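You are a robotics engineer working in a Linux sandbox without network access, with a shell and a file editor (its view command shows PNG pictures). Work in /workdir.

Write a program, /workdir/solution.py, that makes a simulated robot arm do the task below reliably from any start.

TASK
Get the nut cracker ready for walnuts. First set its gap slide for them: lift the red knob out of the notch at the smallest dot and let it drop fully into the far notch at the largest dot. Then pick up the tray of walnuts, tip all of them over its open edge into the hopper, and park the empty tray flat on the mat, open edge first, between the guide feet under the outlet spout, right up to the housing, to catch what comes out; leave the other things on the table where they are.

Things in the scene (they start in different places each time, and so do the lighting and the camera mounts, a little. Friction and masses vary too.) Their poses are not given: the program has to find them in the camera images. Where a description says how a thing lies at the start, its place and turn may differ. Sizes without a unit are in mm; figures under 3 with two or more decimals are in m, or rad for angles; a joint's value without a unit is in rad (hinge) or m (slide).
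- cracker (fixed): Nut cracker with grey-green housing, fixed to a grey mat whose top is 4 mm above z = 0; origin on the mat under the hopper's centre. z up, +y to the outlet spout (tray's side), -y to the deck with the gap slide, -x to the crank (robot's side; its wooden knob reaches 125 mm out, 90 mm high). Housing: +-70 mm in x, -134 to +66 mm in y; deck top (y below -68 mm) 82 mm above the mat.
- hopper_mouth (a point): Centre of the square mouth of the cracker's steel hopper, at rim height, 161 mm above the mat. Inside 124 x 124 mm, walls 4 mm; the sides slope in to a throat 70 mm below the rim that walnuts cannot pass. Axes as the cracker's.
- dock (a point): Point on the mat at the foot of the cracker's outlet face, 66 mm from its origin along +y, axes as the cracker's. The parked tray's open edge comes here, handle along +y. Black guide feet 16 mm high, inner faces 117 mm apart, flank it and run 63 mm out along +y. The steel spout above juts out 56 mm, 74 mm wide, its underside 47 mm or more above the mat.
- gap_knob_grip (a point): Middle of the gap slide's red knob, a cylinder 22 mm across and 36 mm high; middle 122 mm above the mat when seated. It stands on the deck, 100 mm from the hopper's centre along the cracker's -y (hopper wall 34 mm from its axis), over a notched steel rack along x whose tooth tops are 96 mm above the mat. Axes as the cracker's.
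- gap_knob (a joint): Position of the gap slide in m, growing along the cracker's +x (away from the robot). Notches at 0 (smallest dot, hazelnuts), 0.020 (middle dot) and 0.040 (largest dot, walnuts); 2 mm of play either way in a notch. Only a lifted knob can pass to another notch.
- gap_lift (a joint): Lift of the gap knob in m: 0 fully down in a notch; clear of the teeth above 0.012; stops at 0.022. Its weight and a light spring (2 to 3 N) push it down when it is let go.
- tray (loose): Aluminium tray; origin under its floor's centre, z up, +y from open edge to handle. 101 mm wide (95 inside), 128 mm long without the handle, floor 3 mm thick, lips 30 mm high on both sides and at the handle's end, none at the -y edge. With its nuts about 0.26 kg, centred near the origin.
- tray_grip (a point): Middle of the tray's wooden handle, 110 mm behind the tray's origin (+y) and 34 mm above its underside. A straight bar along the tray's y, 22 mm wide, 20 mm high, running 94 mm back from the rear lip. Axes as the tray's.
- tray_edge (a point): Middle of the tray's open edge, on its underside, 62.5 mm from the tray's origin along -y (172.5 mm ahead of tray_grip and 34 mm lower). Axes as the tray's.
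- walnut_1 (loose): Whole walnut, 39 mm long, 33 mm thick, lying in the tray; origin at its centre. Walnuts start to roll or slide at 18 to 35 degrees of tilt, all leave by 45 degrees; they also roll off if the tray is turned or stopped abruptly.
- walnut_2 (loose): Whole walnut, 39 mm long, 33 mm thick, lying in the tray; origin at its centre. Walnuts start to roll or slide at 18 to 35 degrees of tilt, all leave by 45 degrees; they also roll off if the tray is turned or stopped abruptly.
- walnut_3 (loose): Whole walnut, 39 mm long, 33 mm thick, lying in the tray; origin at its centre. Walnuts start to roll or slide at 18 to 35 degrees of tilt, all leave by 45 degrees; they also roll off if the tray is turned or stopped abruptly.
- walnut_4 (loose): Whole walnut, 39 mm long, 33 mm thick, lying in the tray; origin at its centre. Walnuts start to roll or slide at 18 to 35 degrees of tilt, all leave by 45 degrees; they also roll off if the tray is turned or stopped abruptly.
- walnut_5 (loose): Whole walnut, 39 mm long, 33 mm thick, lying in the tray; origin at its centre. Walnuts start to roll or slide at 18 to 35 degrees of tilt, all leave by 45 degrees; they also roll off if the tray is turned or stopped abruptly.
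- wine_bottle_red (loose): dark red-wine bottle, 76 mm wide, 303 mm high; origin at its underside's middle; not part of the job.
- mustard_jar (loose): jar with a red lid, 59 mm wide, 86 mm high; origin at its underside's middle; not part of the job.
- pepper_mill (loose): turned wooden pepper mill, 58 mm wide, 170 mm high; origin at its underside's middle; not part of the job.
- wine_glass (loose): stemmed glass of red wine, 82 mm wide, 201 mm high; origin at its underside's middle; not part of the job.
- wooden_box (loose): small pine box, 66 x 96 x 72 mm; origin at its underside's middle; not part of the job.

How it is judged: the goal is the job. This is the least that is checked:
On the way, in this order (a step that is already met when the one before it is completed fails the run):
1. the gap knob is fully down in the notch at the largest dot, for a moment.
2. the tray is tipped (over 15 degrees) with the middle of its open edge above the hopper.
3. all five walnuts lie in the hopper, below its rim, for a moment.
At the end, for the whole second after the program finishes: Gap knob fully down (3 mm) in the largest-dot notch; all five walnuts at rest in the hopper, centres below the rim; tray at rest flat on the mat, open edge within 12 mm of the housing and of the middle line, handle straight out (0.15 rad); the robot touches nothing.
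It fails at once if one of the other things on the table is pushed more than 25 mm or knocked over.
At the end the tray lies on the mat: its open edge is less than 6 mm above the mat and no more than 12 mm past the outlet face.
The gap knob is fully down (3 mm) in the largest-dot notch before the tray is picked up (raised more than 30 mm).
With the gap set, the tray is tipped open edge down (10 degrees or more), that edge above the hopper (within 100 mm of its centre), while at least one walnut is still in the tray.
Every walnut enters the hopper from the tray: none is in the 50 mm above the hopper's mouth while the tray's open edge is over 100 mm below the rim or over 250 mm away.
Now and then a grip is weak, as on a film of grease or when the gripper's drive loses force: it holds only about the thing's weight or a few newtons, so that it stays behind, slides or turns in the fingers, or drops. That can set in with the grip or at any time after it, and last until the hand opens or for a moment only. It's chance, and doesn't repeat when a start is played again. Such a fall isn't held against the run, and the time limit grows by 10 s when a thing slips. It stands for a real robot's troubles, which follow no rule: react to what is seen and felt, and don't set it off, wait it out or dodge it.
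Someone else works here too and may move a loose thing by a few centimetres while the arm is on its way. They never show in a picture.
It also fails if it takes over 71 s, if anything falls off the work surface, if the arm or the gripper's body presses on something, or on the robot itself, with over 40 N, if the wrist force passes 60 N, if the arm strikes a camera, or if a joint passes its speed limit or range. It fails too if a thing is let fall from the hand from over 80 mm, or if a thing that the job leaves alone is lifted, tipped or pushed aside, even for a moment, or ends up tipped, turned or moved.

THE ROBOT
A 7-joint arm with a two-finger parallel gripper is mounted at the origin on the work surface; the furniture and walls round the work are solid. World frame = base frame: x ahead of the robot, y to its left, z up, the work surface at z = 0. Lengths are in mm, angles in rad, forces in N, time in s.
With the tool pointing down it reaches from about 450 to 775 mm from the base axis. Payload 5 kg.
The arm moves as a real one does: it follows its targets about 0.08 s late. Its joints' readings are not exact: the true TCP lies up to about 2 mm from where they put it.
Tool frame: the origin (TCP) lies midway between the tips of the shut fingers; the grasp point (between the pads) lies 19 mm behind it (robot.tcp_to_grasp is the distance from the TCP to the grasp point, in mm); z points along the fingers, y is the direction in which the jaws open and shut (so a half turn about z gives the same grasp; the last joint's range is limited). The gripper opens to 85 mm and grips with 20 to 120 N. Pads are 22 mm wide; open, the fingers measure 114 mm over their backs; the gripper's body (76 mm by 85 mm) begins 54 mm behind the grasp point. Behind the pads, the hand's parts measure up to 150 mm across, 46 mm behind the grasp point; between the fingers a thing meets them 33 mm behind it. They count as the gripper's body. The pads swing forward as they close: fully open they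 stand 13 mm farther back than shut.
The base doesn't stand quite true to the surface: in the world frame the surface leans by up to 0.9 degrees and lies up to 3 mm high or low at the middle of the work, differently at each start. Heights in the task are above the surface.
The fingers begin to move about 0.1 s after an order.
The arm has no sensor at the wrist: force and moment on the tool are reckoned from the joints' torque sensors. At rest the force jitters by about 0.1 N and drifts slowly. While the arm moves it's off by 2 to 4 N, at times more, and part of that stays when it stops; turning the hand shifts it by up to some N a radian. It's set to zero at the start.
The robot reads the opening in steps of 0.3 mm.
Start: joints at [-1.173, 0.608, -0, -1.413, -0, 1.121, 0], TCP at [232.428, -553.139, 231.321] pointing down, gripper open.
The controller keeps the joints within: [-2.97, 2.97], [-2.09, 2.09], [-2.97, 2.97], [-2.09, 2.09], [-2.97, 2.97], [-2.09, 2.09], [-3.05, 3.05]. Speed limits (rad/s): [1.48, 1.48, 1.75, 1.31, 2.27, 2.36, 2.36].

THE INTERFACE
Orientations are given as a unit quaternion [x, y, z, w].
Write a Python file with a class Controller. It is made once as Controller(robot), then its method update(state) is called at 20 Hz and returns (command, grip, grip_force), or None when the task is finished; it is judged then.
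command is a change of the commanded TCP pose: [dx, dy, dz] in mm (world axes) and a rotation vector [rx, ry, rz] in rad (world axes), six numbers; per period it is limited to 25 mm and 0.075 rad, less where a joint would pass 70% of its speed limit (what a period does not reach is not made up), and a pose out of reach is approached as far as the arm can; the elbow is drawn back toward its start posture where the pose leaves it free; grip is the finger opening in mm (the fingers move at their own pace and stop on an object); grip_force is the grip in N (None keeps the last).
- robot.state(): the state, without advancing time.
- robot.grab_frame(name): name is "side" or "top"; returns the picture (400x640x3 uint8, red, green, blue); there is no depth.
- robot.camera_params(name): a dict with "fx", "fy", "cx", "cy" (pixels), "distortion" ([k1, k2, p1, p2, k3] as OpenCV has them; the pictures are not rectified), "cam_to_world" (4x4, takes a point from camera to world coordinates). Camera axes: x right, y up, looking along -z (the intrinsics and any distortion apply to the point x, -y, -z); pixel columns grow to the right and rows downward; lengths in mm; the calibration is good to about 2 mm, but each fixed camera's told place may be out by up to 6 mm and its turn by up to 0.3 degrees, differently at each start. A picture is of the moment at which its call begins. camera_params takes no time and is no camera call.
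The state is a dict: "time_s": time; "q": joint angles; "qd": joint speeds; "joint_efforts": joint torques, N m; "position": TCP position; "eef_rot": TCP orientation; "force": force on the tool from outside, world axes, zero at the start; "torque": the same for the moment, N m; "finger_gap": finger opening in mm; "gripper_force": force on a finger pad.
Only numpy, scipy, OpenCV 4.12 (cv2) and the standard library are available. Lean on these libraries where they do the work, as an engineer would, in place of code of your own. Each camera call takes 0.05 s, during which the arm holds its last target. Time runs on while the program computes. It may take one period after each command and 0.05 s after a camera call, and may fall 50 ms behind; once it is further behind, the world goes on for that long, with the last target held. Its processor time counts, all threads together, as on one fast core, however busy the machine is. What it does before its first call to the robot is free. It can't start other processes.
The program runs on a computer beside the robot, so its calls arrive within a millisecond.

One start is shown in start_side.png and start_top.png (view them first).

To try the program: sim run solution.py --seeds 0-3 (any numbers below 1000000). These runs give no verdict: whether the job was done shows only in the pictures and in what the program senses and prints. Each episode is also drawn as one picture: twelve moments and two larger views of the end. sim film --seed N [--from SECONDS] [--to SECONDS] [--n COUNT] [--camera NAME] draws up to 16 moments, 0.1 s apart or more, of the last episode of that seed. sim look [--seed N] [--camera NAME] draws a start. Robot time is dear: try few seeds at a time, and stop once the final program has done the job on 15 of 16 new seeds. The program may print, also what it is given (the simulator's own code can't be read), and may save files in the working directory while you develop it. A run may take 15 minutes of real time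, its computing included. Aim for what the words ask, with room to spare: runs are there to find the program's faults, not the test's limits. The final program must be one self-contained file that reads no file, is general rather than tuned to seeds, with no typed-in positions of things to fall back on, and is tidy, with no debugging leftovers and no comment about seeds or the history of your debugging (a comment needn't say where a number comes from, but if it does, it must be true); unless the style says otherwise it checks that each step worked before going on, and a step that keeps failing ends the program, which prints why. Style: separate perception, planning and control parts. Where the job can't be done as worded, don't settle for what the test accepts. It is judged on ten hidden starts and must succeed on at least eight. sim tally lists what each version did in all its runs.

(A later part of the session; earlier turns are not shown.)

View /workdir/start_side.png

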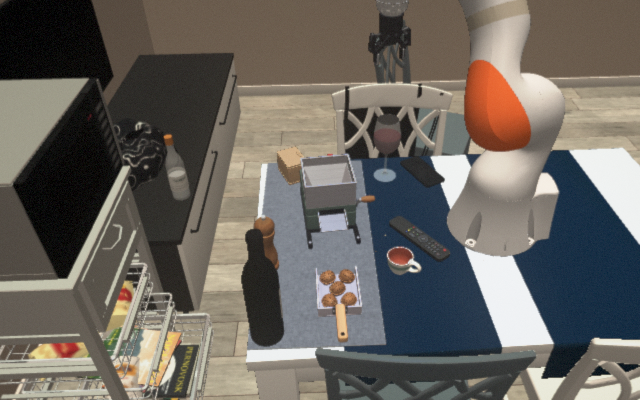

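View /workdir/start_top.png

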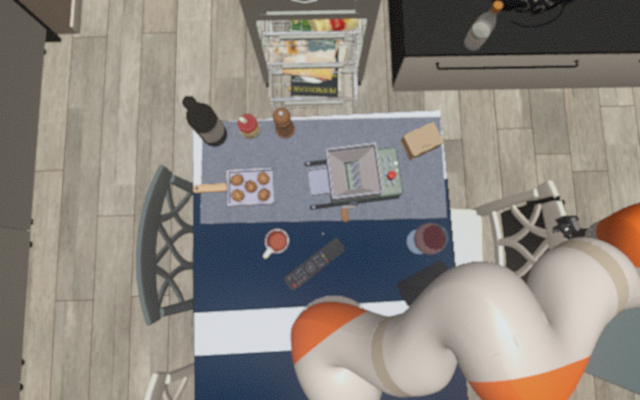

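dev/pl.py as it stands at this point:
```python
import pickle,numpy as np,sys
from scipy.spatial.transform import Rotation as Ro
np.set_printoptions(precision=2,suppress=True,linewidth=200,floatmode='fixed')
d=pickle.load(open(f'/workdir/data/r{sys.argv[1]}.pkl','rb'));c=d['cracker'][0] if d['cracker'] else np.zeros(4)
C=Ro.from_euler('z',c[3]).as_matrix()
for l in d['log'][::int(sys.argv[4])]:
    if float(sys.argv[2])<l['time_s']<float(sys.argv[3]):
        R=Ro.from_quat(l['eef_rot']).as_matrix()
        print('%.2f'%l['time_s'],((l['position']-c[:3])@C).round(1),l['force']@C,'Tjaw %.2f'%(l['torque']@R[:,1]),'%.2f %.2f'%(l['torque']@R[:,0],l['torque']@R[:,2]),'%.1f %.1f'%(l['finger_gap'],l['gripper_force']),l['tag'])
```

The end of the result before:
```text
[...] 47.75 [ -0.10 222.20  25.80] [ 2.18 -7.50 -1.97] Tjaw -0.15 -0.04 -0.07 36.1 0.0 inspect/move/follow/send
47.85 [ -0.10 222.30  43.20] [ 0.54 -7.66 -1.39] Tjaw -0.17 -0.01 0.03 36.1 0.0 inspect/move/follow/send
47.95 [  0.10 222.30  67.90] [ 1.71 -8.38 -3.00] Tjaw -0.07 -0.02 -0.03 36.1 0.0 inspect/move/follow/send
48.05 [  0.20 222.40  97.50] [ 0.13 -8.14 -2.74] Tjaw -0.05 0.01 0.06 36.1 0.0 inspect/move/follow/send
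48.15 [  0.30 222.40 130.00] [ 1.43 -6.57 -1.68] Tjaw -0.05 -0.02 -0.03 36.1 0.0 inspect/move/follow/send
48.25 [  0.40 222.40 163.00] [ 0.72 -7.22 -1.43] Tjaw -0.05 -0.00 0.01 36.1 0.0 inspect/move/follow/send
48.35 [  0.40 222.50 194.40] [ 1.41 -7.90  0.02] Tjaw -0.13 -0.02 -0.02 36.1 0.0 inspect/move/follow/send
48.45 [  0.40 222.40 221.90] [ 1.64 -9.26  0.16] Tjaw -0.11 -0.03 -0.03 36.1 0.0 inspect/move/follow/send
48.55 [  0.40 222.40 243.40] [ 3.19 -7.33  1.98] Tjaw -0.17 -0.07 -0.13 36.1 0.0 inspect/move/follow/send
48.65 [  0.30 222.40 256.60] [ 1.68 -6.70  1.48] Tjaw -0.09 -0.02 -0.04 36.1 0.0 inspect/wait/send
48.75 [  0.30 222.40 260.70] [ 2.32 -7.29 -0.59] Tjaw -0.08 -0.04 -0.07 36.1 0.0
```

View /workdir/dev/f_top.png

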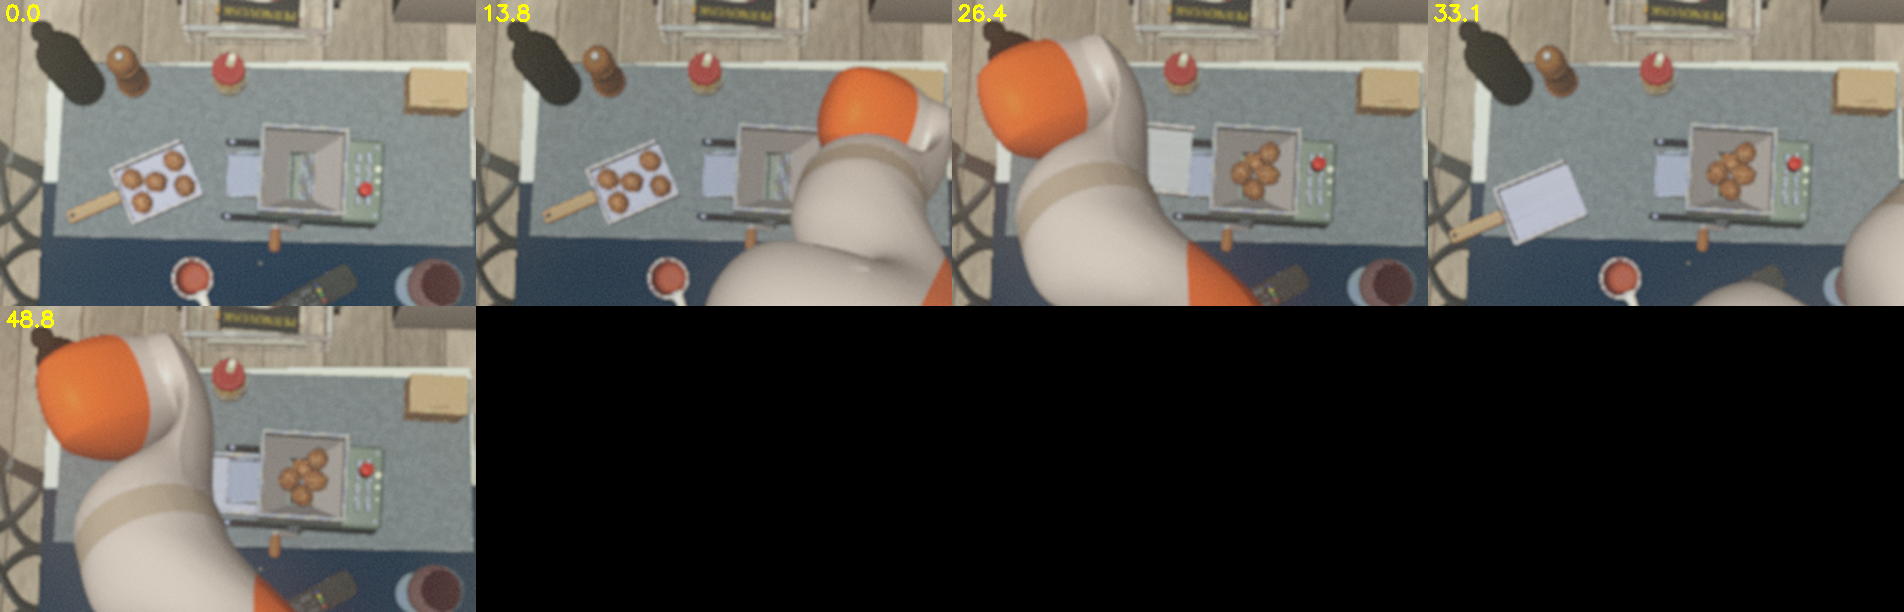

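```bash
cd /workdir && python3 dev/pl.py 401 14 40 4 | cut -c1-150
```

View /workdir/dev/f_side.png

```text
14.13 [  20.30 -100.80  127.10] [ 0.80 -7.30 -1.38] Tjaw -0.15 -0.02 0.01 49.7 0.0 retry/pick_tray/travel/move/follow/send
14.33 [  20.50 -100.90  167.00] [ 1.03 -7.27 -1.83] Tjaw -0.05 -0.00 -0.01 50.0 0.0 retry/pick_tray/travel/move/follow/send
14.53 [ 20.30 -98.80 206.40] [ 2.70 -7.92  0.12] Tjaw -0.14 -0.06 -0.09 50.0 0.0 retry/pick_tray/travel/move/follow/send
14.73 [ 15.80 -74.00 220.80] [ 2.38 -9.13 -0.35] Tjaw -0.20 -0.05 -0.05 50.0 0.0 retry/pick_tray/travel/move/follow/send
14.93 [  6.90 -24.60 221.00] [ 2.25 -8.45 -0.13] Tjaw -0.20 -0.03 -0.01 50.0 0.0 retry/pick_tray/travel/move/follow/send
15.13 [ -4.80  41.10 221.00] [ 2.59 -6.85 -0.72] Tjaw -0.13 -0.03 -0.02 50.0 0.0 retry/pick_tray/travel/move/follow/send
15.33 [-18.00 114.70 221.00] [ 1.04 -6.67 -0.97] Tjaw -0.08 0.01 0.07 50.0 0.0 retry/pick_tray/travel/move/follow/send
15.53 [-31.30 187.90 221.00] [ 2.25 -6.13 -0.59] Tjaw -0.08 -0.00 0.05 50.0 0.0 retry/pick_tray/travel/move/follow/send
15.73 [-43.10 252.60 221.00] [ 2.75 -7.16 -0.08] Tjaw -0.13 -0.01 0.08 50.0 0.0 retry/pick_tray/travel/move/follow/send
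15.93 [-51.80 300.30 221.00] [ 3.75 -6.21 -0.68] Tjaw -0.07 -0.02 0.03 50.0 0.0 retry/pick_tray/travel/move/follow/send
16.13 [-56.00 322.70 221.00] [ 1.89 -4.69 -0.05] Tjaw -0.05 -0.01 0.10 50.0 0.0 retry/pick_tray/settle/wait/send
16.33 [-56.30 324.20 221.00] [ 2.94 -6.49  0.16] Tjaw -0.16 0.00 0.07 50.0 0.0 retry/pick_tray/travel/move/follow/send
16.68 [-56.30 321.90 220.50] [ 3.73 -6.65  1.35] Tjaw -0.16 0.01 0.04 50.0 0.0 retry/pick_tray/travel/move/follow/send
16.88 [-56.20 321.20 199.30] [ 3.36 -7.41  0.20] Tjaw -0.11 0.02 0.07 50.0 0.0 retry/pick_tray/travel/move/follow/send
17.08 [-56.20 321.20 152.60] [ 3.54 -7.30  0.51] Tjaw -0.19 0.00 0.08 50.0 0.0 retry/pick_tray/travel/move/follow/send
17.28 [-56.40 321.10 102.00] [ 3.13 -8.25 -1.29] Tjaw -0.17 0.02 0.11 50.0 0.0 retry/pick_tray/travel/move/follow/send
17.48 [-56.60 320.90  69.30] [ 3.67 -5.28 -1.79] Tjaw -0.15 -0.02 -0.00 50.0 0.0 retry/pick_tray/touch/wait/send
17.80 [-56.40 321.10  64.70] [ 4.39 -6.05  3.06] Tjaw -0.23 -0.03 -0.00 50.0 0.0 retry/pick_tray/touch/send
18.00 [-56.40 321.10  53.10] [ 2.45 -6.95  1.72] Tjaw -0.24 0.01 0.11 50.0 0.0 retry/pick_tray/touch/send
18.20 [-56.40 321.10  39.40] [ 2.21 -6.97 -0.06] Tjaw -0.15 0.03 0.13 50.0 0.0 retry/pick_tray/touch/send
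18.40 [-56.40 321.10  25.60] [ 2.94 -8.21  0.95] Tjaw -0.23 0.01 0.13 50.0 0.0 retry/pick_tray/touch/send
18.60 [-56.50 321.00  17.10] [ 2.96 -7.42 -0.68] Tjaw -0.14 0.02 0.11 50.0 0.0 retry/pick_tray/grasp/fingers/wait/send
18.80 [-56.40 321.00  17.00] [ 2.86 -7.64 -0.81] Tjaw -0.13 0.02 0.11 29.2 0.0 retry/pick_tray/grasp/fingers/wait/send
19.05 [-56.30 321.10  17.30] [ 3.12 -9.29  2.93] Tjaw -0.53 0.03 0.16 20.2 116.9 retry/pick_tray/move/follow/send
19.25 [-56.50 321.00  28.90] [ 2.90 -7.15 -2.62] Tjaw 0.04 0.03 0.09 20.2 117.4 retry/pick_tray/move/follow/send
19.45 [-56.30 321.10  40.70] [ 2.30 -6.39 -3.67] Tjaw 0.15 0.04 0.15 20.2 117.3 pour/move/follow/send
19.70 [-56.60 320.90  50.30] [  1.63  -5.03 -11.54] Tjaw 1.18 0.00 0.07 19.9 117.7 pour/move/follow/send
19.90 [-56.60 321.20  89.80] [ 2.84 -8.03 -4.26] Tjaw 0.10 0.02 0.12 19.9 118.1 pour/move/follow/send
20.10 [-56.60 321.60 143.20] [ 4.38 -8.14 -3.52] Tjaw 0.18 0.00 0.06 19.9 118.1 pour/move/follow/send
20.30 [-55.10 319.90 188.70] [ 1.63 -5.12 -2.93] Tjaw 0.42 0.04 0.10 19.9 118.2 pour/move/follow/send
20.50 [-42.50 303.30 203.90] [ 1.45 -5.75 -2.08] Tjaw 0.31 0.02 0.06 19.9 118.2 pour/move/follow/send
20.70 [-23.20 277.50 200.00] [ 2.18 -6.73 -2.39] Tjaw 0.28 -0.02 0.00 19.9 118.1 pour/move/follow/send
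20.90 [ -5.90 254.50 196.20] [ 3.29 -7.76 -2.30] Tjaw 0.26 -0.08 -0.05 19.9 118.1 pour/move/follow/send
21.10 [  0.70 245.80 194.80] [ 1.54 -8.92 -2.95] Tjaw 0.34 -0.02 0.02 19.9 118.1 pour/move/follow/send
21.35 [  0.80 236.70 194.70] [ 0.68 -7.03 -3.05] Tjaw 0.51 0.01 0.02 19.9 118.1 pour/move/follow/send
21.55 [  0.90 207.40 194.80] [ 0.84 -8.19 -2.05] Tjaw 0.27 -0.00 0.02 19.9 118.1 pour/move/follow/send
21.75 [  0.80 192.10 194.90] [-0.00 -7.91 -3.47] Tjaw 0.39 0.01 0.02 19.9 118.2 pour/follow/send
21.95 [  0.80 191.90 198.00] [ 1.78 -7.12 -3.74] Tjaw 0.39 -0.02 -0.02 19.9 118.1 pour/follow/send
22.15 [  0.70 191.90 205.30] [ 0.42 -7.44 -3.50] Tjaw 0.25 -0.01 -0.00 19.9 118.1 pour/follow/send
22.35 [  0.70 190.90 216.10] [ 0.71 -5.62 -2.86] Tjaw 0.07 -0.02 0.00 19.9 118.1 pour/follow/send
22.55 [  0.60 188.10 229.40] [ 2.31 -6.28 -3.40] Tjaw -0.13 -0.05 -0.09 19.9 118.1 pour/follow/send
22.75 [  0.60 182.90 243.90] [ 1.25 -4.49 -4.07] Tjaw -0.30 -0.02 -0.03 19.9 118.2 pour/follow/send
22.95 [  0.60 175.10 258.60] [ 1.87 -5.18 -3.78] Tjaw -0.57 -0.06 -0.06 19.7 124.6 pour/follow/send
23.15 [  0.60 164.90 272.10] [ 2.01 -4.34 -3.65] Tjaw -0.77 -0.05 -0.08 19.7 124.4 pour/follow/send
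23.35 [  0.60 153.30 283.80] [ 0.94 -4.76 -5.02] Tjaw -0.95 -0.02 -0.02 19.7 124.4 pour/follow/send
23.55 [  0.70 141.40 293.00] [ 1.48 -4.08 -5.38] Tjaw -1.09 -0.03 -0.05 19.7 124.4 pour/follow/send
23.75 [  0.70 130.50 299.60] [ 1.98 -4.39 -3.23] Tjaw -1.29 -0.05 -0.08 19.7 124.4 pour/follow/send
23.95 [  0.70 122.20 303.80] [ 3.24 -3.52 -3.07] Tjaw -1.33 -0.07 -0.17 19.7 124.5 pour/follow/send
24.15 [  0.70 117.80 305.60] [ 2.04 -3.90 -4.43] Tjaw -1.37 -0.06 -0.09 19.7 124.5 pour/wait/send
24.35 [  0.70 117.30 305.90] [ 2.18 -2.88 -4.33] Tjaw -1.34 -0.06 -0.10 19.7 124.5 pour/wait/send
24.55 [  0.70 117.30 305.90] [ 2.30 -3.11 -4.42] Tjaw -1.34 -0.06 -0.10 19.7 124.5 pour/wait/send
24.75 [  0.70 117.30 305.90] [ 2.37 -2.92 -4.26] Tjaw -1.34 -0.06 -0.11 19.7 124.5 pour/move/follow/send
24.95 [  0.80 122.80 304.30] [ 1.76 -6.13 -4.55] Tjaw -1.47 -0.05 -0.07 19.7 124.5 pour/move/follow/send
25.15 [  0.70 146.20 298.90] [ 2.25 -5.56 -2.97] Tjaw -1.29 -0.07 -0.09 19.7 124.5 pour/move/follow/send
25.35 [  0.50 176.00 292.10] [ 0.29 -3.32 -3.59] Tjaw -0.91 -0.02 0.01 19.7 124.4 pour/move/follow/send
25.55 [  0.60 201.40 281.30] [ 1.58 -4.95 -2.33] Tjaw -0.70 -0.05 -0.05 19.7 124.4 pour/move/follow/send
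25.75 [  0.60 218.10 260.90] [ 2.31 -5.32 -1.70] Tjaw -0.52 -0.06 -0.11 19.7 124.4 pour/move/follow/send
25.95 [  0.60 233.40 237.60] [ 1.96 -4.92 -2.31] Tjaw -0.19 -0.05 -0.07 19.7 124.4 pour/move/follow/send
26.15 [  0.60 243.80 222.00] [ 1.25 -6.65 -3.78] Tjaw 0.03 -0.02 -0.00 19.7 124.4 pour/settle/wait/send
26.35 [  0.80 245.00 219.90] [ 1.34 -8.12 -3.49] Tjaw 0.02 -0.02 -0.01 19.7 124.4 put_down/wait/send
26.70 [  0.30 245.60 219.90] [ 1.56 -9.00 -3.42] Tjaw -0.04 -0.05 0.01 19.7 124.4 put_down/move/follow/send
26.90 [ -9.20 258.30 219.90] [ 2.42 -8.38 -2.90] Tjaw -0.01 -0.05 -0.01 19.7 124.4 put_down/move/follow/send
27.10 [-27.70 282.90 219.90] [ 2.59 -7.88 -0.98] Tjaw 0.01 -0.02 0.04 19.7 124.4 put_down/move/follow/send
27.30 [-46.20 307.50 219.90] [ 2.04 -6.34 -2.13] Tjaw 0.23 0.02 0.08 19.7 124.4 put_down/move/follow/send
27.50 [-56.00 320.40 219.90] [ 1.73 -6.76 -1.31] Tjaw 0.25 0.03 0.12 19.7 124.3 put_down/touch/wait/send
27.70 [-56.30 321.10 216.50] [ 2.12 -7.50  0.29] Tjaw 0.14 0.02 0.15 19.7 124.3 put_down/touch/send
27.90 [-56.40 321.10 195.70] [ 3.80 -8.00 -2.62] Tjaw 0.23 0.02 0.08 19.7 124.3 put_down/touch/send
28.10 [-56.40 321.10 174.00] [ 2.69 -6.97 -2.41] Tjaw 0.23 0.02 0.10 19.7 124.3 put_down/touch/send
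28.30 [-56.40 321.00 152.40] [ 1.12 -7.82  0.16] Tjaw 0.11 0.11 0.12 21.1 10.5 put_down/touch/send
28.50 [-56.40 321.10 130.80] [ 2.18 -7.59 -0.19] Tjaw 0.04 0.03 0.14 0.0 0.0 put_down/touch/send
28.70 [-56.40 321.10 109.10] [ 3.67 -7.71  0.39] Tjaw -0.01 0.01 0.08 0.0 0.0 put_down/touch/send
28.90 [-56.40 321.10  87.40] [ 3.54 -6.43  0.15] Tjaw 0.02 -0.00 0.04 0.0 0.0 put_down/touch/send
29.10 [-56.40 321.10  65.80] [ 3.02 -6.78 -0.33] Tjaw 0.05 0.01 0.08 0.0 0.0 put_down/touch/send
29.30 [-56.60 320.90  52.30] [ 2.83 -7.11  0.11] Tjaw -0.01 0.02 0.10 0.0 0.0 put_down/fingers/wait/send
29.50 [-56.40 321.00  52.10] [ 2.86 -7.22  1.04] Tjaw -0.03 0.01 0.10 20.8 0.0 put_down/fingers/wait/send
29.70 [-56.40 321.00  52.10] [ 2.90 -7.27  0.87] Tjaw -0.03 0.02 0.10 49.4 0.0 put_down/fingers/wait/send
29.90 [-56.50 321.00  53.30] [ 2.35 -7.87 -0.87] Tjaw -0.02 0.03 0.15 50.0 0.0 retry/take_stock/survey/travel/move/follow/send
30.10 [-56.50 320.90  77.60] [ 4.67 -6.86 -0.85] Tjaw -0.00 -0.01 0.01 50.0 0.0 retry/take_stock/survey/travel/move/follow/send
30.30 [-56.30 321.10 126.10] [ 3.12 -7.34 -0.27] Tjaw 0.02 0.02 0.09 50.0 0.0 retry/take_stock/survey/travel/move/follow/send
30.50 [-56.20 321.10 178.50] [ 3.43 -6.19  0.11] Tjaw 0.09 -0.00 0.06 50.0 0.0 retry/take_stock/survey/travel/move/follow/send
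30.70 [-55.70 311.70 215.30] [ 1.93 -6.64  0.30] Tjaw 0.16 0.03 0.16 50.0 0.0 retry/take_stock/survey/travel/move/follow/send
30.90 [-54.30 282.00 224.50] [ 3.19 -6.04 -0.47] Tjaw 0.08 -0.01 0.07 50.0 0.0 retry/take_stock/survey/travel/move/follow/send
31.10 [-51.70 235.40 228.70] [ 3.41 -6.75 -0.28] Tjaw 0.03 -0.02 0.06 50.0 0.0 retry/take_stock/survey/travel/move/follow/send
31.30 [-48.50 175.90 234.00] [ 1.50 -6.11  0.35] Tjaw -0.00 0.01 0.11 50.0 0.0 retry/take_stock/survey/travel/move/follow/send
31.50 [-44.80 107.40 240.10] [ 2.14 -6.74 -0.66] Tjaw 0.02 0.00 0.06 50.0 0.0 retry/take_stock/survey/travel/move/follow/send
31.70 [-40.90  33.90 246.60] [ 2.67 -6.73 -1.43] Tjaw 0.02 -0.01 0.00 50.0 0.0 retry/take_stock/survey/travel/move/follow/send
31.90 [-37.00 -40.70 253.20] [ 2.08 -7.42 -0.79] Tjaw -0.05 -0.00 0.04 50.0 0.0 retry/take_stock/survey/travel/move/follow/send
32.10 [ -33.30 -112.50  259.70] [ 2.47 -6.74 -1.18] Tjaw -0.04 -0.01 -0.02 50.0 0.0 retry/take_stock/survey/travel/move/follow/send
32.30 [ -30.00 -177.70  265.50] [ 2.73 -7.09  0.71] Tjaw -0.18 -0.04 -0.06 50.0 0.0 retry/take_stock/survey/travel/move/follow/send
32.50 [ -27.20 -232.10  270.30] [ 1.55 -7.50 -1.47] Tjaw -0.08 -0.01 0.00 50.0 0.0 retry/take_stock/survey/travel/move/follow/send
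32.70 [ -25.30 -271.90  273.90] [ 2.87 -8.03 -0.68] Tjaw -0.16 -0.05 -0.09 50.0 0.0 retry/take_stock/survey/travel/move/follow/send
32.90 [ -24.30 -293.10  275.70] [ 2.69 -8.18 -0.71] Tjaw -0.18 -0.05 -0.08 50.0 0.0 retry/take_stock/survey/travel/move/follow/send
33.10 [ -24.10 -296.10  276.00] [ 1.47 -6.16 -0.77] Tjaw -0.09 -0.02 -0.02 50.0 0.0 retry/take_stock/survey/settle/wait/send
33.58 [ -24.20 -295.30  275.90] [ 1.38 -7.24 -0.85] Tjaw -0.13 -0.01 -0.01 50.0 0.0 retry/pick_tray/travel/move/follow/send
33.77 [ -25.60 -281.20  274.80] [ 1.85 -8.64  0.40] Tjaw -0.23 -0.03 -0.02 50.0 0.0 retry/pick_tray/travel/move/follow/send
33.98 [ -28.80 -249.30  272.30] [ 2.63 -9.72 -1.25] Tjaw -0.17 -0.03 -0.04 50.0 0.0 retry/pick_tray/travel/move/follow/send
34.17 [ -33.50 -202.70  268.60] [ 1.64 -8.84 -0.00] Tjaw -0.20 -0.02 0.02 50.0 0.0 retry/pick_tray/travel/move/follow/send
34.38 [ -39.30 -144.40  264.00] [ 1.49 -7.82 -1.42] Tjaw -0.10 0.01 0.03 50.0 0.0 retry/pick_tray/travel/move/follow/send
34.58 [-46.00 -77.60 258.70] [ 2.11 -7.79  0.10] Tjaw -0.18 -0.02 0.01 50.0 0.0 retry/pick_tray/travel/move/follow/send
34.77 [-53.40  -5.50 253.00] [ 3.65 -6.65 -0.04] Tjaw -0.15 -0.04 -0.06 50.0 0.0 retry/pick_tray/travel/move/follow/send
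34.98 [-60.90  69.00 247.10] [ 1.01 -7.80 -1.80] Tjaw -0.05 0.03 0.12 50.0 0.0 retry/pick_tray/travel/move/follow/send
35.17 [-68.50 142.70 241.20] [ 1.59 -6.74 -0.30] Tjaw -0.11 0.01 0.08 50.0 0.0 retry/pick_tray/travel/move/follow/send
35.38 [-75.70 212.50 235.70] [ 2.10 -7.83 -0.87] Tjaw -0.10 0.02 0.11 50.0 0.0 retry/pick_tray/travel/move/follow/send
35.58 [-82.30 275.50 230.70] [ 2.23 -7.88 -0.15] Tjaw -0.14 0.02 0.13 50.0 0.0 retry/pick_tray/travel/move/follow/send
35.77 [-87.80 328.50 226.50] [ 3.10 -7.03 -0.51] Tjaw -0.11 -0.00 0.08 50.0 0.0 retry/pick_tray/travel/move/follow/send
35.98 [-92.00 368.20 223.30] [ 2.29 -7.05 -0.05] Tjaw -0.13 0.01 0.14 50.0 0.0 retry/pick_tray/travel/move/follow/send
36.17 [-94.50 391.70 221.50] [ 3.90 -7.52 -0.20] Tjaw -0.14 -0.01 0.09 50.0 0.0 retry/pick_tray/travel/move/follow/send
36.38 [-95.00 397.30 221.00] [ 3.32 -7.70 -0.53] Tjaw -0.14 0.01 0.10 50.0 0.0 retry/pick_tray/settle/wait/send
36.71 [-95.00 397.10 221.00] [ 3.06 -6.78 -0.50] Tjaw -0.12 -0.00 0.10 50.0 0.0 retry/pick_tray/travel/move/follow/send
36.91 [-94.40 393.50 215.30] [ 1.98 -7.32  2.00] Tjaw -0.15 0.03 0.15 50.0 0.0 retry/pick_tray/travel/move/follow/send
37.11 [-94.30 393.40 179.70] [ 2.52 -8.29  1.54] Tjaw -0.21 0.02 0.14 50.0 0.0 retry/pick_tray/travel/move/follow/send
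37.31 [-94.40 393.40 127.70] [ 3.18 -6.53 -0.60] Tjaw -0.13 -0.00 0.06 50.0 0.0 retry/pick_tray/travel/move/follow/send
37.51 [-94.60 393.20  82.40] [ 3.90 -7.28 -2.00] Tjaw -0.15 -0.00 0.05 50.0 0.0 retry/pick_tray/travel/move/follow/send
37.85 [-94.50 393.20  65.00] [ 3.01 -6.74  1.46] Tjaw -0.23 -0.00 0.07 50.0 0.0 retry/pick_tray/touch/wait/send
38.05 [-94.40 393.30  59.80] [ 3.03 -7.11  1.21] Tjaw -0.22 0.00 0.08 50.0 0.0 retry/pick_tray/touch/send
38.25 [-94.50 393.30  46.20] [ 2.40 -8.19  0.52] Tjaw -0.20 0.02 0.16 50.0 0.0 retry/pick_tray/touch/send
38.45 [-94.50 393.30  32.50] [ 2.53 -7.84 -0.63] Tjaw -0.13 0.03 0.13 50.0 0.0 retry/pick_tray/touch/send
38.65 [-94.60 393.20  19.10] [ 2.34 -7.06 -2.49] Tjaw -0.11 0.04 0.11 50.0 0.0 retry/pick_tray/touch/send
38.85 [-94.60 393.20  17.00] [ 2.08 -7.35 -0.96] Tjaw -0.12 0.04 0.14 44.2 0.0 retry/pick_tray/grasp/fingers/wait/send
39.05 [-94.40 393.30  17.10] [ 1.16 -9.19  9.14] Tjaw -0.60 0.21 0.23 20.2 116.7 retry/pick_tray/grasp/fingers/wait/send
39.30 [-94.70 393.10  20.40] [ 2.80 -6.70 -5.02] Tjaw 0.07 0.03 0.08 20.2 117.1 retry/pick_tray/move/follow/send
39.50 [-94.50 393.30  37.40] [ 3.50 -7.43 -1.21] Tjaw -0.01 -0.01 0.07 20.2 117.2 retry/pick_tray/wait/send
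39.75 [-94.60 393.10  42.10] [ 2.71 -7.86 -4.20] Tjaw -0.02 0.03 0.13 20.2 117.1 park/travel/move/follow/send
39.95 [-94.70 393.10  67.10] [ 3.76 -7.40 -3.58] Tjaw -0.03 0.01 0.07 20.2 117.1 park/travel/move/follow/send
```

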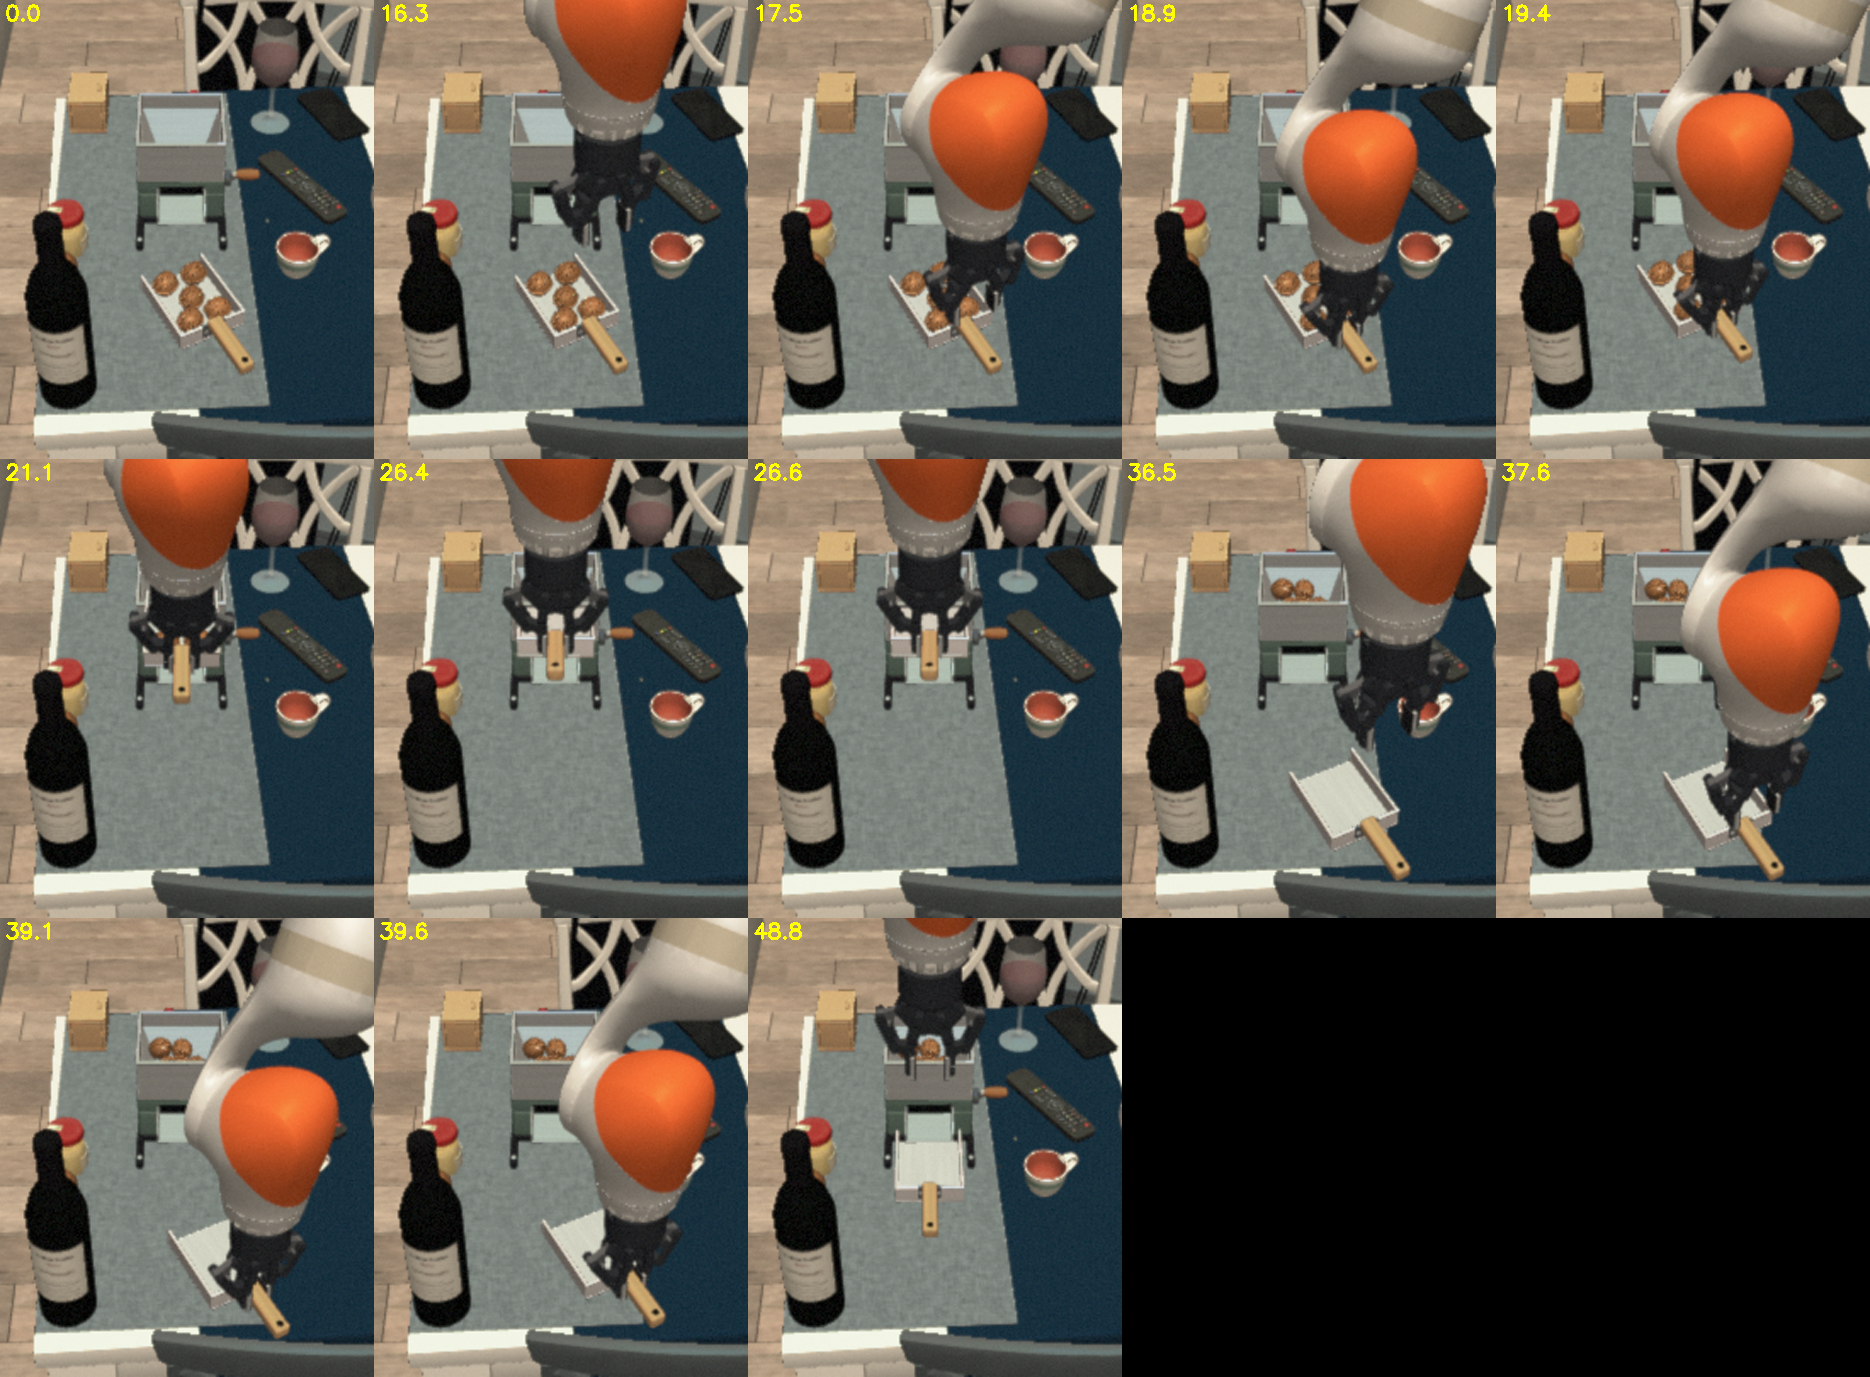

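```bash
cd /workdir && python3 dev/pl.py 401 19.3 20 1 | cut -c1-120; python3 dev/pl.py 401 22.7 23.1 1 | cut -c1-120;  python3 dev/pl.py 401 27.4 28.6 1 | cut -c1-120; sim film --seed 401 --from 27.9 --to 29 --n 12
python3 - <<'P'
import pickle,glob,numpy as np
for f in sorted(glob.glob('/workdir/data/r*.pkl')):
    d=pickle.load(open(f,'rb'))
    L=[l for l in d['log'] if 'put_down/touch' in l['tag']]
    if L: print(f,[(round(l['position'][2]),round(float(l['finger_gap']),1),round(float(l['gripper_force']))) for l in L[::3]])
    P=[l for l in d['log'] if l['tag'].startswith('pour')]
    if P: print('   ',f[-9:],'pour gap',min(l['finger_gap'] for l in P),max(l['finger_gap'] for l in P),'F %.0f %.0f'%(min(l['gripper_force'] for l in P),max(l['gripper_force'] for l in P)),'minFz %.1f'%min(l['force'][2] for l in P))
P
```

```text
19.35 [-56.40 321.10  37.40] [ 3.42 -5.40 -2.65] Tjaw 0.10 -0.02 0.01 20.2 117.4 retry/pick_tray/wait/send
19.40 [-56.30 321.10  39.80] [ 2.47 -6.18 -2.76] Tjaw 0.12 0.02 0.10 20.2 117.4 retry/pick_tray/wait/send
19.45 [-56.30 321.10  40.70] [ 2.30 -6.39 -3.67] Tjaw 0.15 0.04 0.15 20.2 117.3 pour/move/follow/send
19.55 [-56.50 321.00  41.10] [ 2.15 -6.60 -5.58] Tjaw 0.18 0.06 0.12 20.2 117.4 pour/move/follow/send
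19.60 [-56.50 320.90  42.10] [ 2.30 -6.57 -6.52] Tjaw 0.12 0.03 0.10 20.2 117.4 pour/move/follow/send
19.65 [-56.60 320.90  45.10] [ 0.79 -8.40 -4.62] Tjaw -0.10 0.28 0.23 20.2 115.3 pour/move/follow/send
19.70 [-56.60 320.90  50.30] [  1.63  -5.03 -11.54] Tjaw 1.18 0.00 0.07 19.9 117.7 pour/move/follow/send
19.75 [-56.70 320.90  57.70] [ 3.43 -6.89 -5.40] Tjaw 0.09 0.01 0.06 19.9 118.1 pour/move/follow/send
19.80 [-56.60 321.00  67.00] [ 2.53 -7.48 -4.11] Tjaw 0.07 0.02 0.12 19.9 118.1 pour/move/follow/send
19.85 [-56.60 321.10  77.80] [ 3.63 -7.33 -4.22] Tjaw 0.05 0.01 0.09 19.9 118.1 pour/move/follow/send
19.90 [-56.60 321.20  89.80] [ 2.84 -8.03 -4.26] Tjaw 0.10 0.02 0.12 19.9 118.1 pour/move/follow/send
19.95 [-56.60 321.30 102.70] [ 3.14 -7.28 -3.34] Tjaw 0.11 0.03 0.08 19.9 118.1 pour/move/follow/send
22.75 [  0.60 182.90 243.90] [ 1.25 -4.49 -4.07] Tjaw -0.30 -0.02 -0.03 19.9 118.2 pour/follow/send
22.80 [  0.60 181.20 247.60] [ 1.78 -6.39 -4.37] Tjaw -0.41 -0.05 -0.08 19.9 118.2 pour/follow/send
22.85 [  0.60 179.30 251.30] [ 0.99 -6.15 -3.71] Tjaw -0.55 -0.02 -0.00 19.9 120.0 pour/follow/send
22.90 [  0.60 177.30 255.00] [ 1.10 -5.43 -4.22] Tjaw -0.47 -0.01 -0.01 19.7 124.0 pour/follow/send
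22.95 [  0.60 175.10 258.60] [ 1.87 -5.18 -3.78] Tjaw -0.57 -0.06 -0.06 19.7 124.6 pour/follow/send
23.00 [  0.60 172.70 262.10] [ 2.11 -4.96 -3.94] Tjaw -0.58 -0.05 -0.08 19.7 124.7 pour/follow/send
23.05 [  0.60 170.30 265.50] [ 3.30 -4.42 -3.85] Tjaw -0.65 -0.07 -0.14 19.7 124.6 pour/follow/send
27.45 [-54.80 318.90 219.90] [ 1.16 -6.94 -2.44] Tjaw 0.32 0.05 0.15 19.7 124.3 put_down/touch/wait/send
27.50 [-56.00 320.40 219.90] [ 1.73 -6.76 -1.31] Tjaw 0.25 0.03 0.12 19.7 124.3 put_down/touch/wait/send
27.55 [-56.40 321.00 219.90] [ 2.84 -7.48 -1.44] Tjaw 0.19 0.02 0.10 19.7 124.3 put_down/touch/wait/send
27.60 [-56.50 321.10 219.90] [ 3.32 -8.00 -1.23] Tjaw 0.15 0.01 0.11 19.7 124.3 put_down/touch/send
27.65 [-56.40 321.10 219.50] [ 2.99 -8.22  2.00] Tjaw 0.09 0.02 0.12 19.7 124.3 put_down/touch/send
27.70 [-56.30 321.10 216.50] [ 2.12 -7.50  0.29] Tjaw 0.14 0.02 0.15 19.7 124.3 put_down/touch/send
27.75 [-56.30 321.10 211.70] [ 2.13 -7.65 -1.41] Tjaw 0.19 0.03 0.15 19.7 124.3 put_down/touch/send
27.80 [-56.40 321.10 206.40] [ 3.05 -8.40 -1.89] Tjaw 0.18 0.03 0.14 19.7 124.3 put_down/touch/send
27.85 [-56.40 321.10 201.10] [ 3.20 -7.68 -1.68] Tjaw 0.18 0.01 0.10 19.7 124.3 put_down/touch/send
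27.90 [-56.40 321.10 195.70] [ 3.80 -8.00 -2.62] Tjaw 0.23 0.02 0.08 19.7 124.3 put_down/touch/send
27.95 [-56.40 321.10 190.30] [ 3.48 -7.84 -2.53] Tjaw 0.22 0.02 0.10 19.7 124.3 put_down/touch/send
28.00 [-56.40 321.10 184.80] [ 2.83 -7.27 -1.50] Tjaw 0.17 0.02 0.11 19.7 124.3 put_down/touch/send
28.05 [-56.40 321.10 179.40] [ 2.14 -6.93 -1.64] Tjaw 0.20 0.03 0.13 19.7 124.3 put_down/touch/send
28.10 [-56.40 321.10 174.00] [ 2.69 -6.97 -2.41] Tjaw 0.23 0.02 0.10 19.7 124.3 put_down/touch/send
28.15 [-56.40 321.00 168.60] [ 3.09 -7.63 -1.23] Tjaw 0.02 0.03 0.10 20.8 65.0 put_down/touch/send
28.20 [-56.40 321.00 163.20] [ 3.74 -7.98 -1.23] Tjaw -0.05 0.02 0.08 21.1 37.6 put_down/touch/send
28.25 [-56.40 321.00 157.80] [ 3.42 -7.52 -0.30] Tjaw -0.11 0.00 0.08 21.1 29.3 put_down/touch/send
28.30 [-56.40 321.00 152.40] [ 1.12 -7.82  0.16] Tjaw 0.11 0.11 0.12 21.1 10.5 put_down/touch/send
28.35 [-56.40 321.10 147.00] [ 3.07 -7.72  0.18] Tjaw 0.01 0.02 0.10 13.6 0.0 put_down/touch/send
28.40 [-56.40 321.10 141.60] [ 4.02 -6.88  1.20] Tjaw -0.04 -0.01 0.04 5.5 0.0 put_down/touch/send
28.45 [-56.40 321.10 136.20] [ 2.32 -7.40 -0.42] Tjaw 0.06 0.03 0.13 0.3 0.0 put_down/touch/send
28.50 [-56.40 321.10 130.80] [ 2.18 -7.59 -0.19] Tjaw 0.04 0.03 0.14 0.0 0.0 put_down/touch/send
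28.55 [-56.40 321.10 125.30] [ 2.94 -7.57  0.00] Tjaw 0.02 0.03 0.10 0.0 0.0 put_down/touch/send
picture: /workdir/pics/part_10_401.png
/workdir/data/r1.pkl [(46, 19.9, 120), (46, 19.9, 120), (45, 19.9, 120), (41, 19.9, 120), (38, 19.9, 120), (35, 19.9, 120), (32, 19.9, 120), (29, 19.9, 120)]
    a/r10.pkl pour gap 20.229999999999997 20.229999999999997 F 117 131 minFz -4.3
    /r100.pkl pour gap 19.940999999999995 19.940999999999995 F 117 123 minFz -5.3
    /r101.pkl pour gap 19.652 19.652 F 118 122 minFz -5.3
/workdir/data/r102.pkl [(224, 19.9, 125), (224, 19.9, 125), (216, 19.9, 125), (200, 19.9, 125), (184, 19.9, 125), (168, 19.9, 125), (151, 19.9, 125), (135, 19.9, 125), (119, 19.9, 125), (103, 19.9, 125), (86, 19.9, 125), (70, 19.9, 125), (57, 19.9, 125), (56, 19.9, 125), (55, 19.9, 125), (52, 19.9, 125), (48, 19.9, 125), (45, 19.9, 125), (42, 19.9, 125), (39, 19.9, 125), (35, 19.9, 125), (32, 19.9, 125), (29, 19.9, 125), (26, 19.9, 125)]
    /r102.pkl pour gap 19.940999999999995 20.229999999999997 F 117 126 minFz -5.3
    /r103.pkl pour gap 19.652 19.940999999999995 F 117 123 minFz -7.1
    /r104.pkl pour gap 19.940999999999995 20.229999999999997 F 117 126 minFz -4.6
/workdir/data/r105.pkl [(30, 22.0, 5), (30, 21.1, 44), (29, 21.1, 46), (26, 21.1, 50)]
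    /r105.pkl pour gap 20.229999999999997 20.229999999999997 F 118 124 minFz -8.1
    /r106.pkl pour gap 19.940999999999995 20.229999999999997 F 118 126 minFz -5.3
    /r107.pkl pour gap 19.940999999999995 19.940999999999995 F 117 123 minFz -4.5
    a/r11.pkl pour gap 19.652 19.652 F 118 123 minFz -3.7
    a/r15.pkl pour gap 19.940999999999995 20.229999999999997 F 117 128 minFz -3.9
    a/r16.pkl pour gap 19.940999999999995 20.229999999999997 F 117 128 minFz -5.9
    a/r17.pkl pour gap 20.229999999999997 20.229999999999997 F 118 128 minFz -4.2
/workdir/data/r18.pkl [(45, 19.9, 118), (45, 19.9, 118), (38, 19.9, 119)]
    a/r18.pkl pour gap 19.940999999999995 21.964 F 117 126 minFz -4.7
    a/r19.pkl pour gap 19.940999999999995 20.229999999999997 F 118 126 minFz -7.7
    ta/r2.pkl pour gap 19.940999999999995 20.229999999999997 F 117 128 minFz -4.4
    ta/r3.pkl pour gap 19.652 19.940999999999995 F 118 126 minFz -6.0
    /r304.pkl pour gap 20.229999999999997 20.229999999999997 F 117 127 minFz -4.3
    /r311.pkl pour gap 19.940999999999995 19.940999999999995 F 118 126 minFz -5.4
    /r313.pkl pour gap 19.652 19.940999999999995 F 118 123 minFz -6.3
    /r316.pkl pour gap 19.940999999999995 20.229999999999997 F 118 126 minFz -7.3
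    /r343.pkl pour gap 19.940999999999995 19.940999999999995 F 118 124 minFz -5.1
/workdir/data/r4.pkl [(199, 19.9, 129), (199, 19.9, 128), (191, 19.9, 128), (174, 19.9, 128), (158, 19.9, 128), (141, 19.9, 128), (125, 19.9, 128), (109, 19.9, 128), (92, 19.9, 128), (76, 19.9, 128), (60, 19.9, 131)]
    ta/r4.pkl pour gap 19.940999999999995 21.964 F 117 124 minFz -6.0
/workdir/data/r401.pkl [(224, 19.7, 124), (224, 19.7, 124), (216, 19.7, 124), (200, 19.7, 124), (183, 19.7, 124), (167, 21.1, 38), (151, 13.6, 0), (135, 0.0, 0), (119, 0.0, 0), (102, 0.0, 0), (86, 0.0, 0), (70, 0.0, 0)]
    /r401.pkl pour gap 19.652 20.229999999999997 F 115 125 minFz -11.5
/workdir/data/r5.pkl [(45, 22.0, 120), (45, 22.0, 120), (43, 22.0, 120), (40, 22.0, 120), (37, 22.0, 120), (34, 22.0, 120), (31, 22.0, 120), (28, 22.0, 120)]
    ta/r5.pkl pour gap 19.940999999999995 20.229999999999997 F 117 125 minFz -7.1
/workdir/data/r6.pkl [(199, 20.2, 117), (199, 20.2, 117), (191, 20.2, 117), (175, 20.2, 117), (159, 20.2, 117), (142, 20.2, 117), (126, 20.2, 117), (110, 20.2, 117), (94, 20.2, 117), (78, 20.2, 117), (63, 20.2, 118)]
    ta/r6.pkl pour gap 20.229999999999997 21.964 F 117 120 minFz -5.7
    ta/r7.pkl pour gap 20.229999999999997 20.229999999999997 F 117 121 minFz -6.2
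    ta/r8.pkl pour gap 19.940999999999995 19.940999999999995 F 117 125 minFz -4.0
    ta/r9.pkl pour gap 19.652 19.940999999999995 F 118 124 minFz -5.2
```

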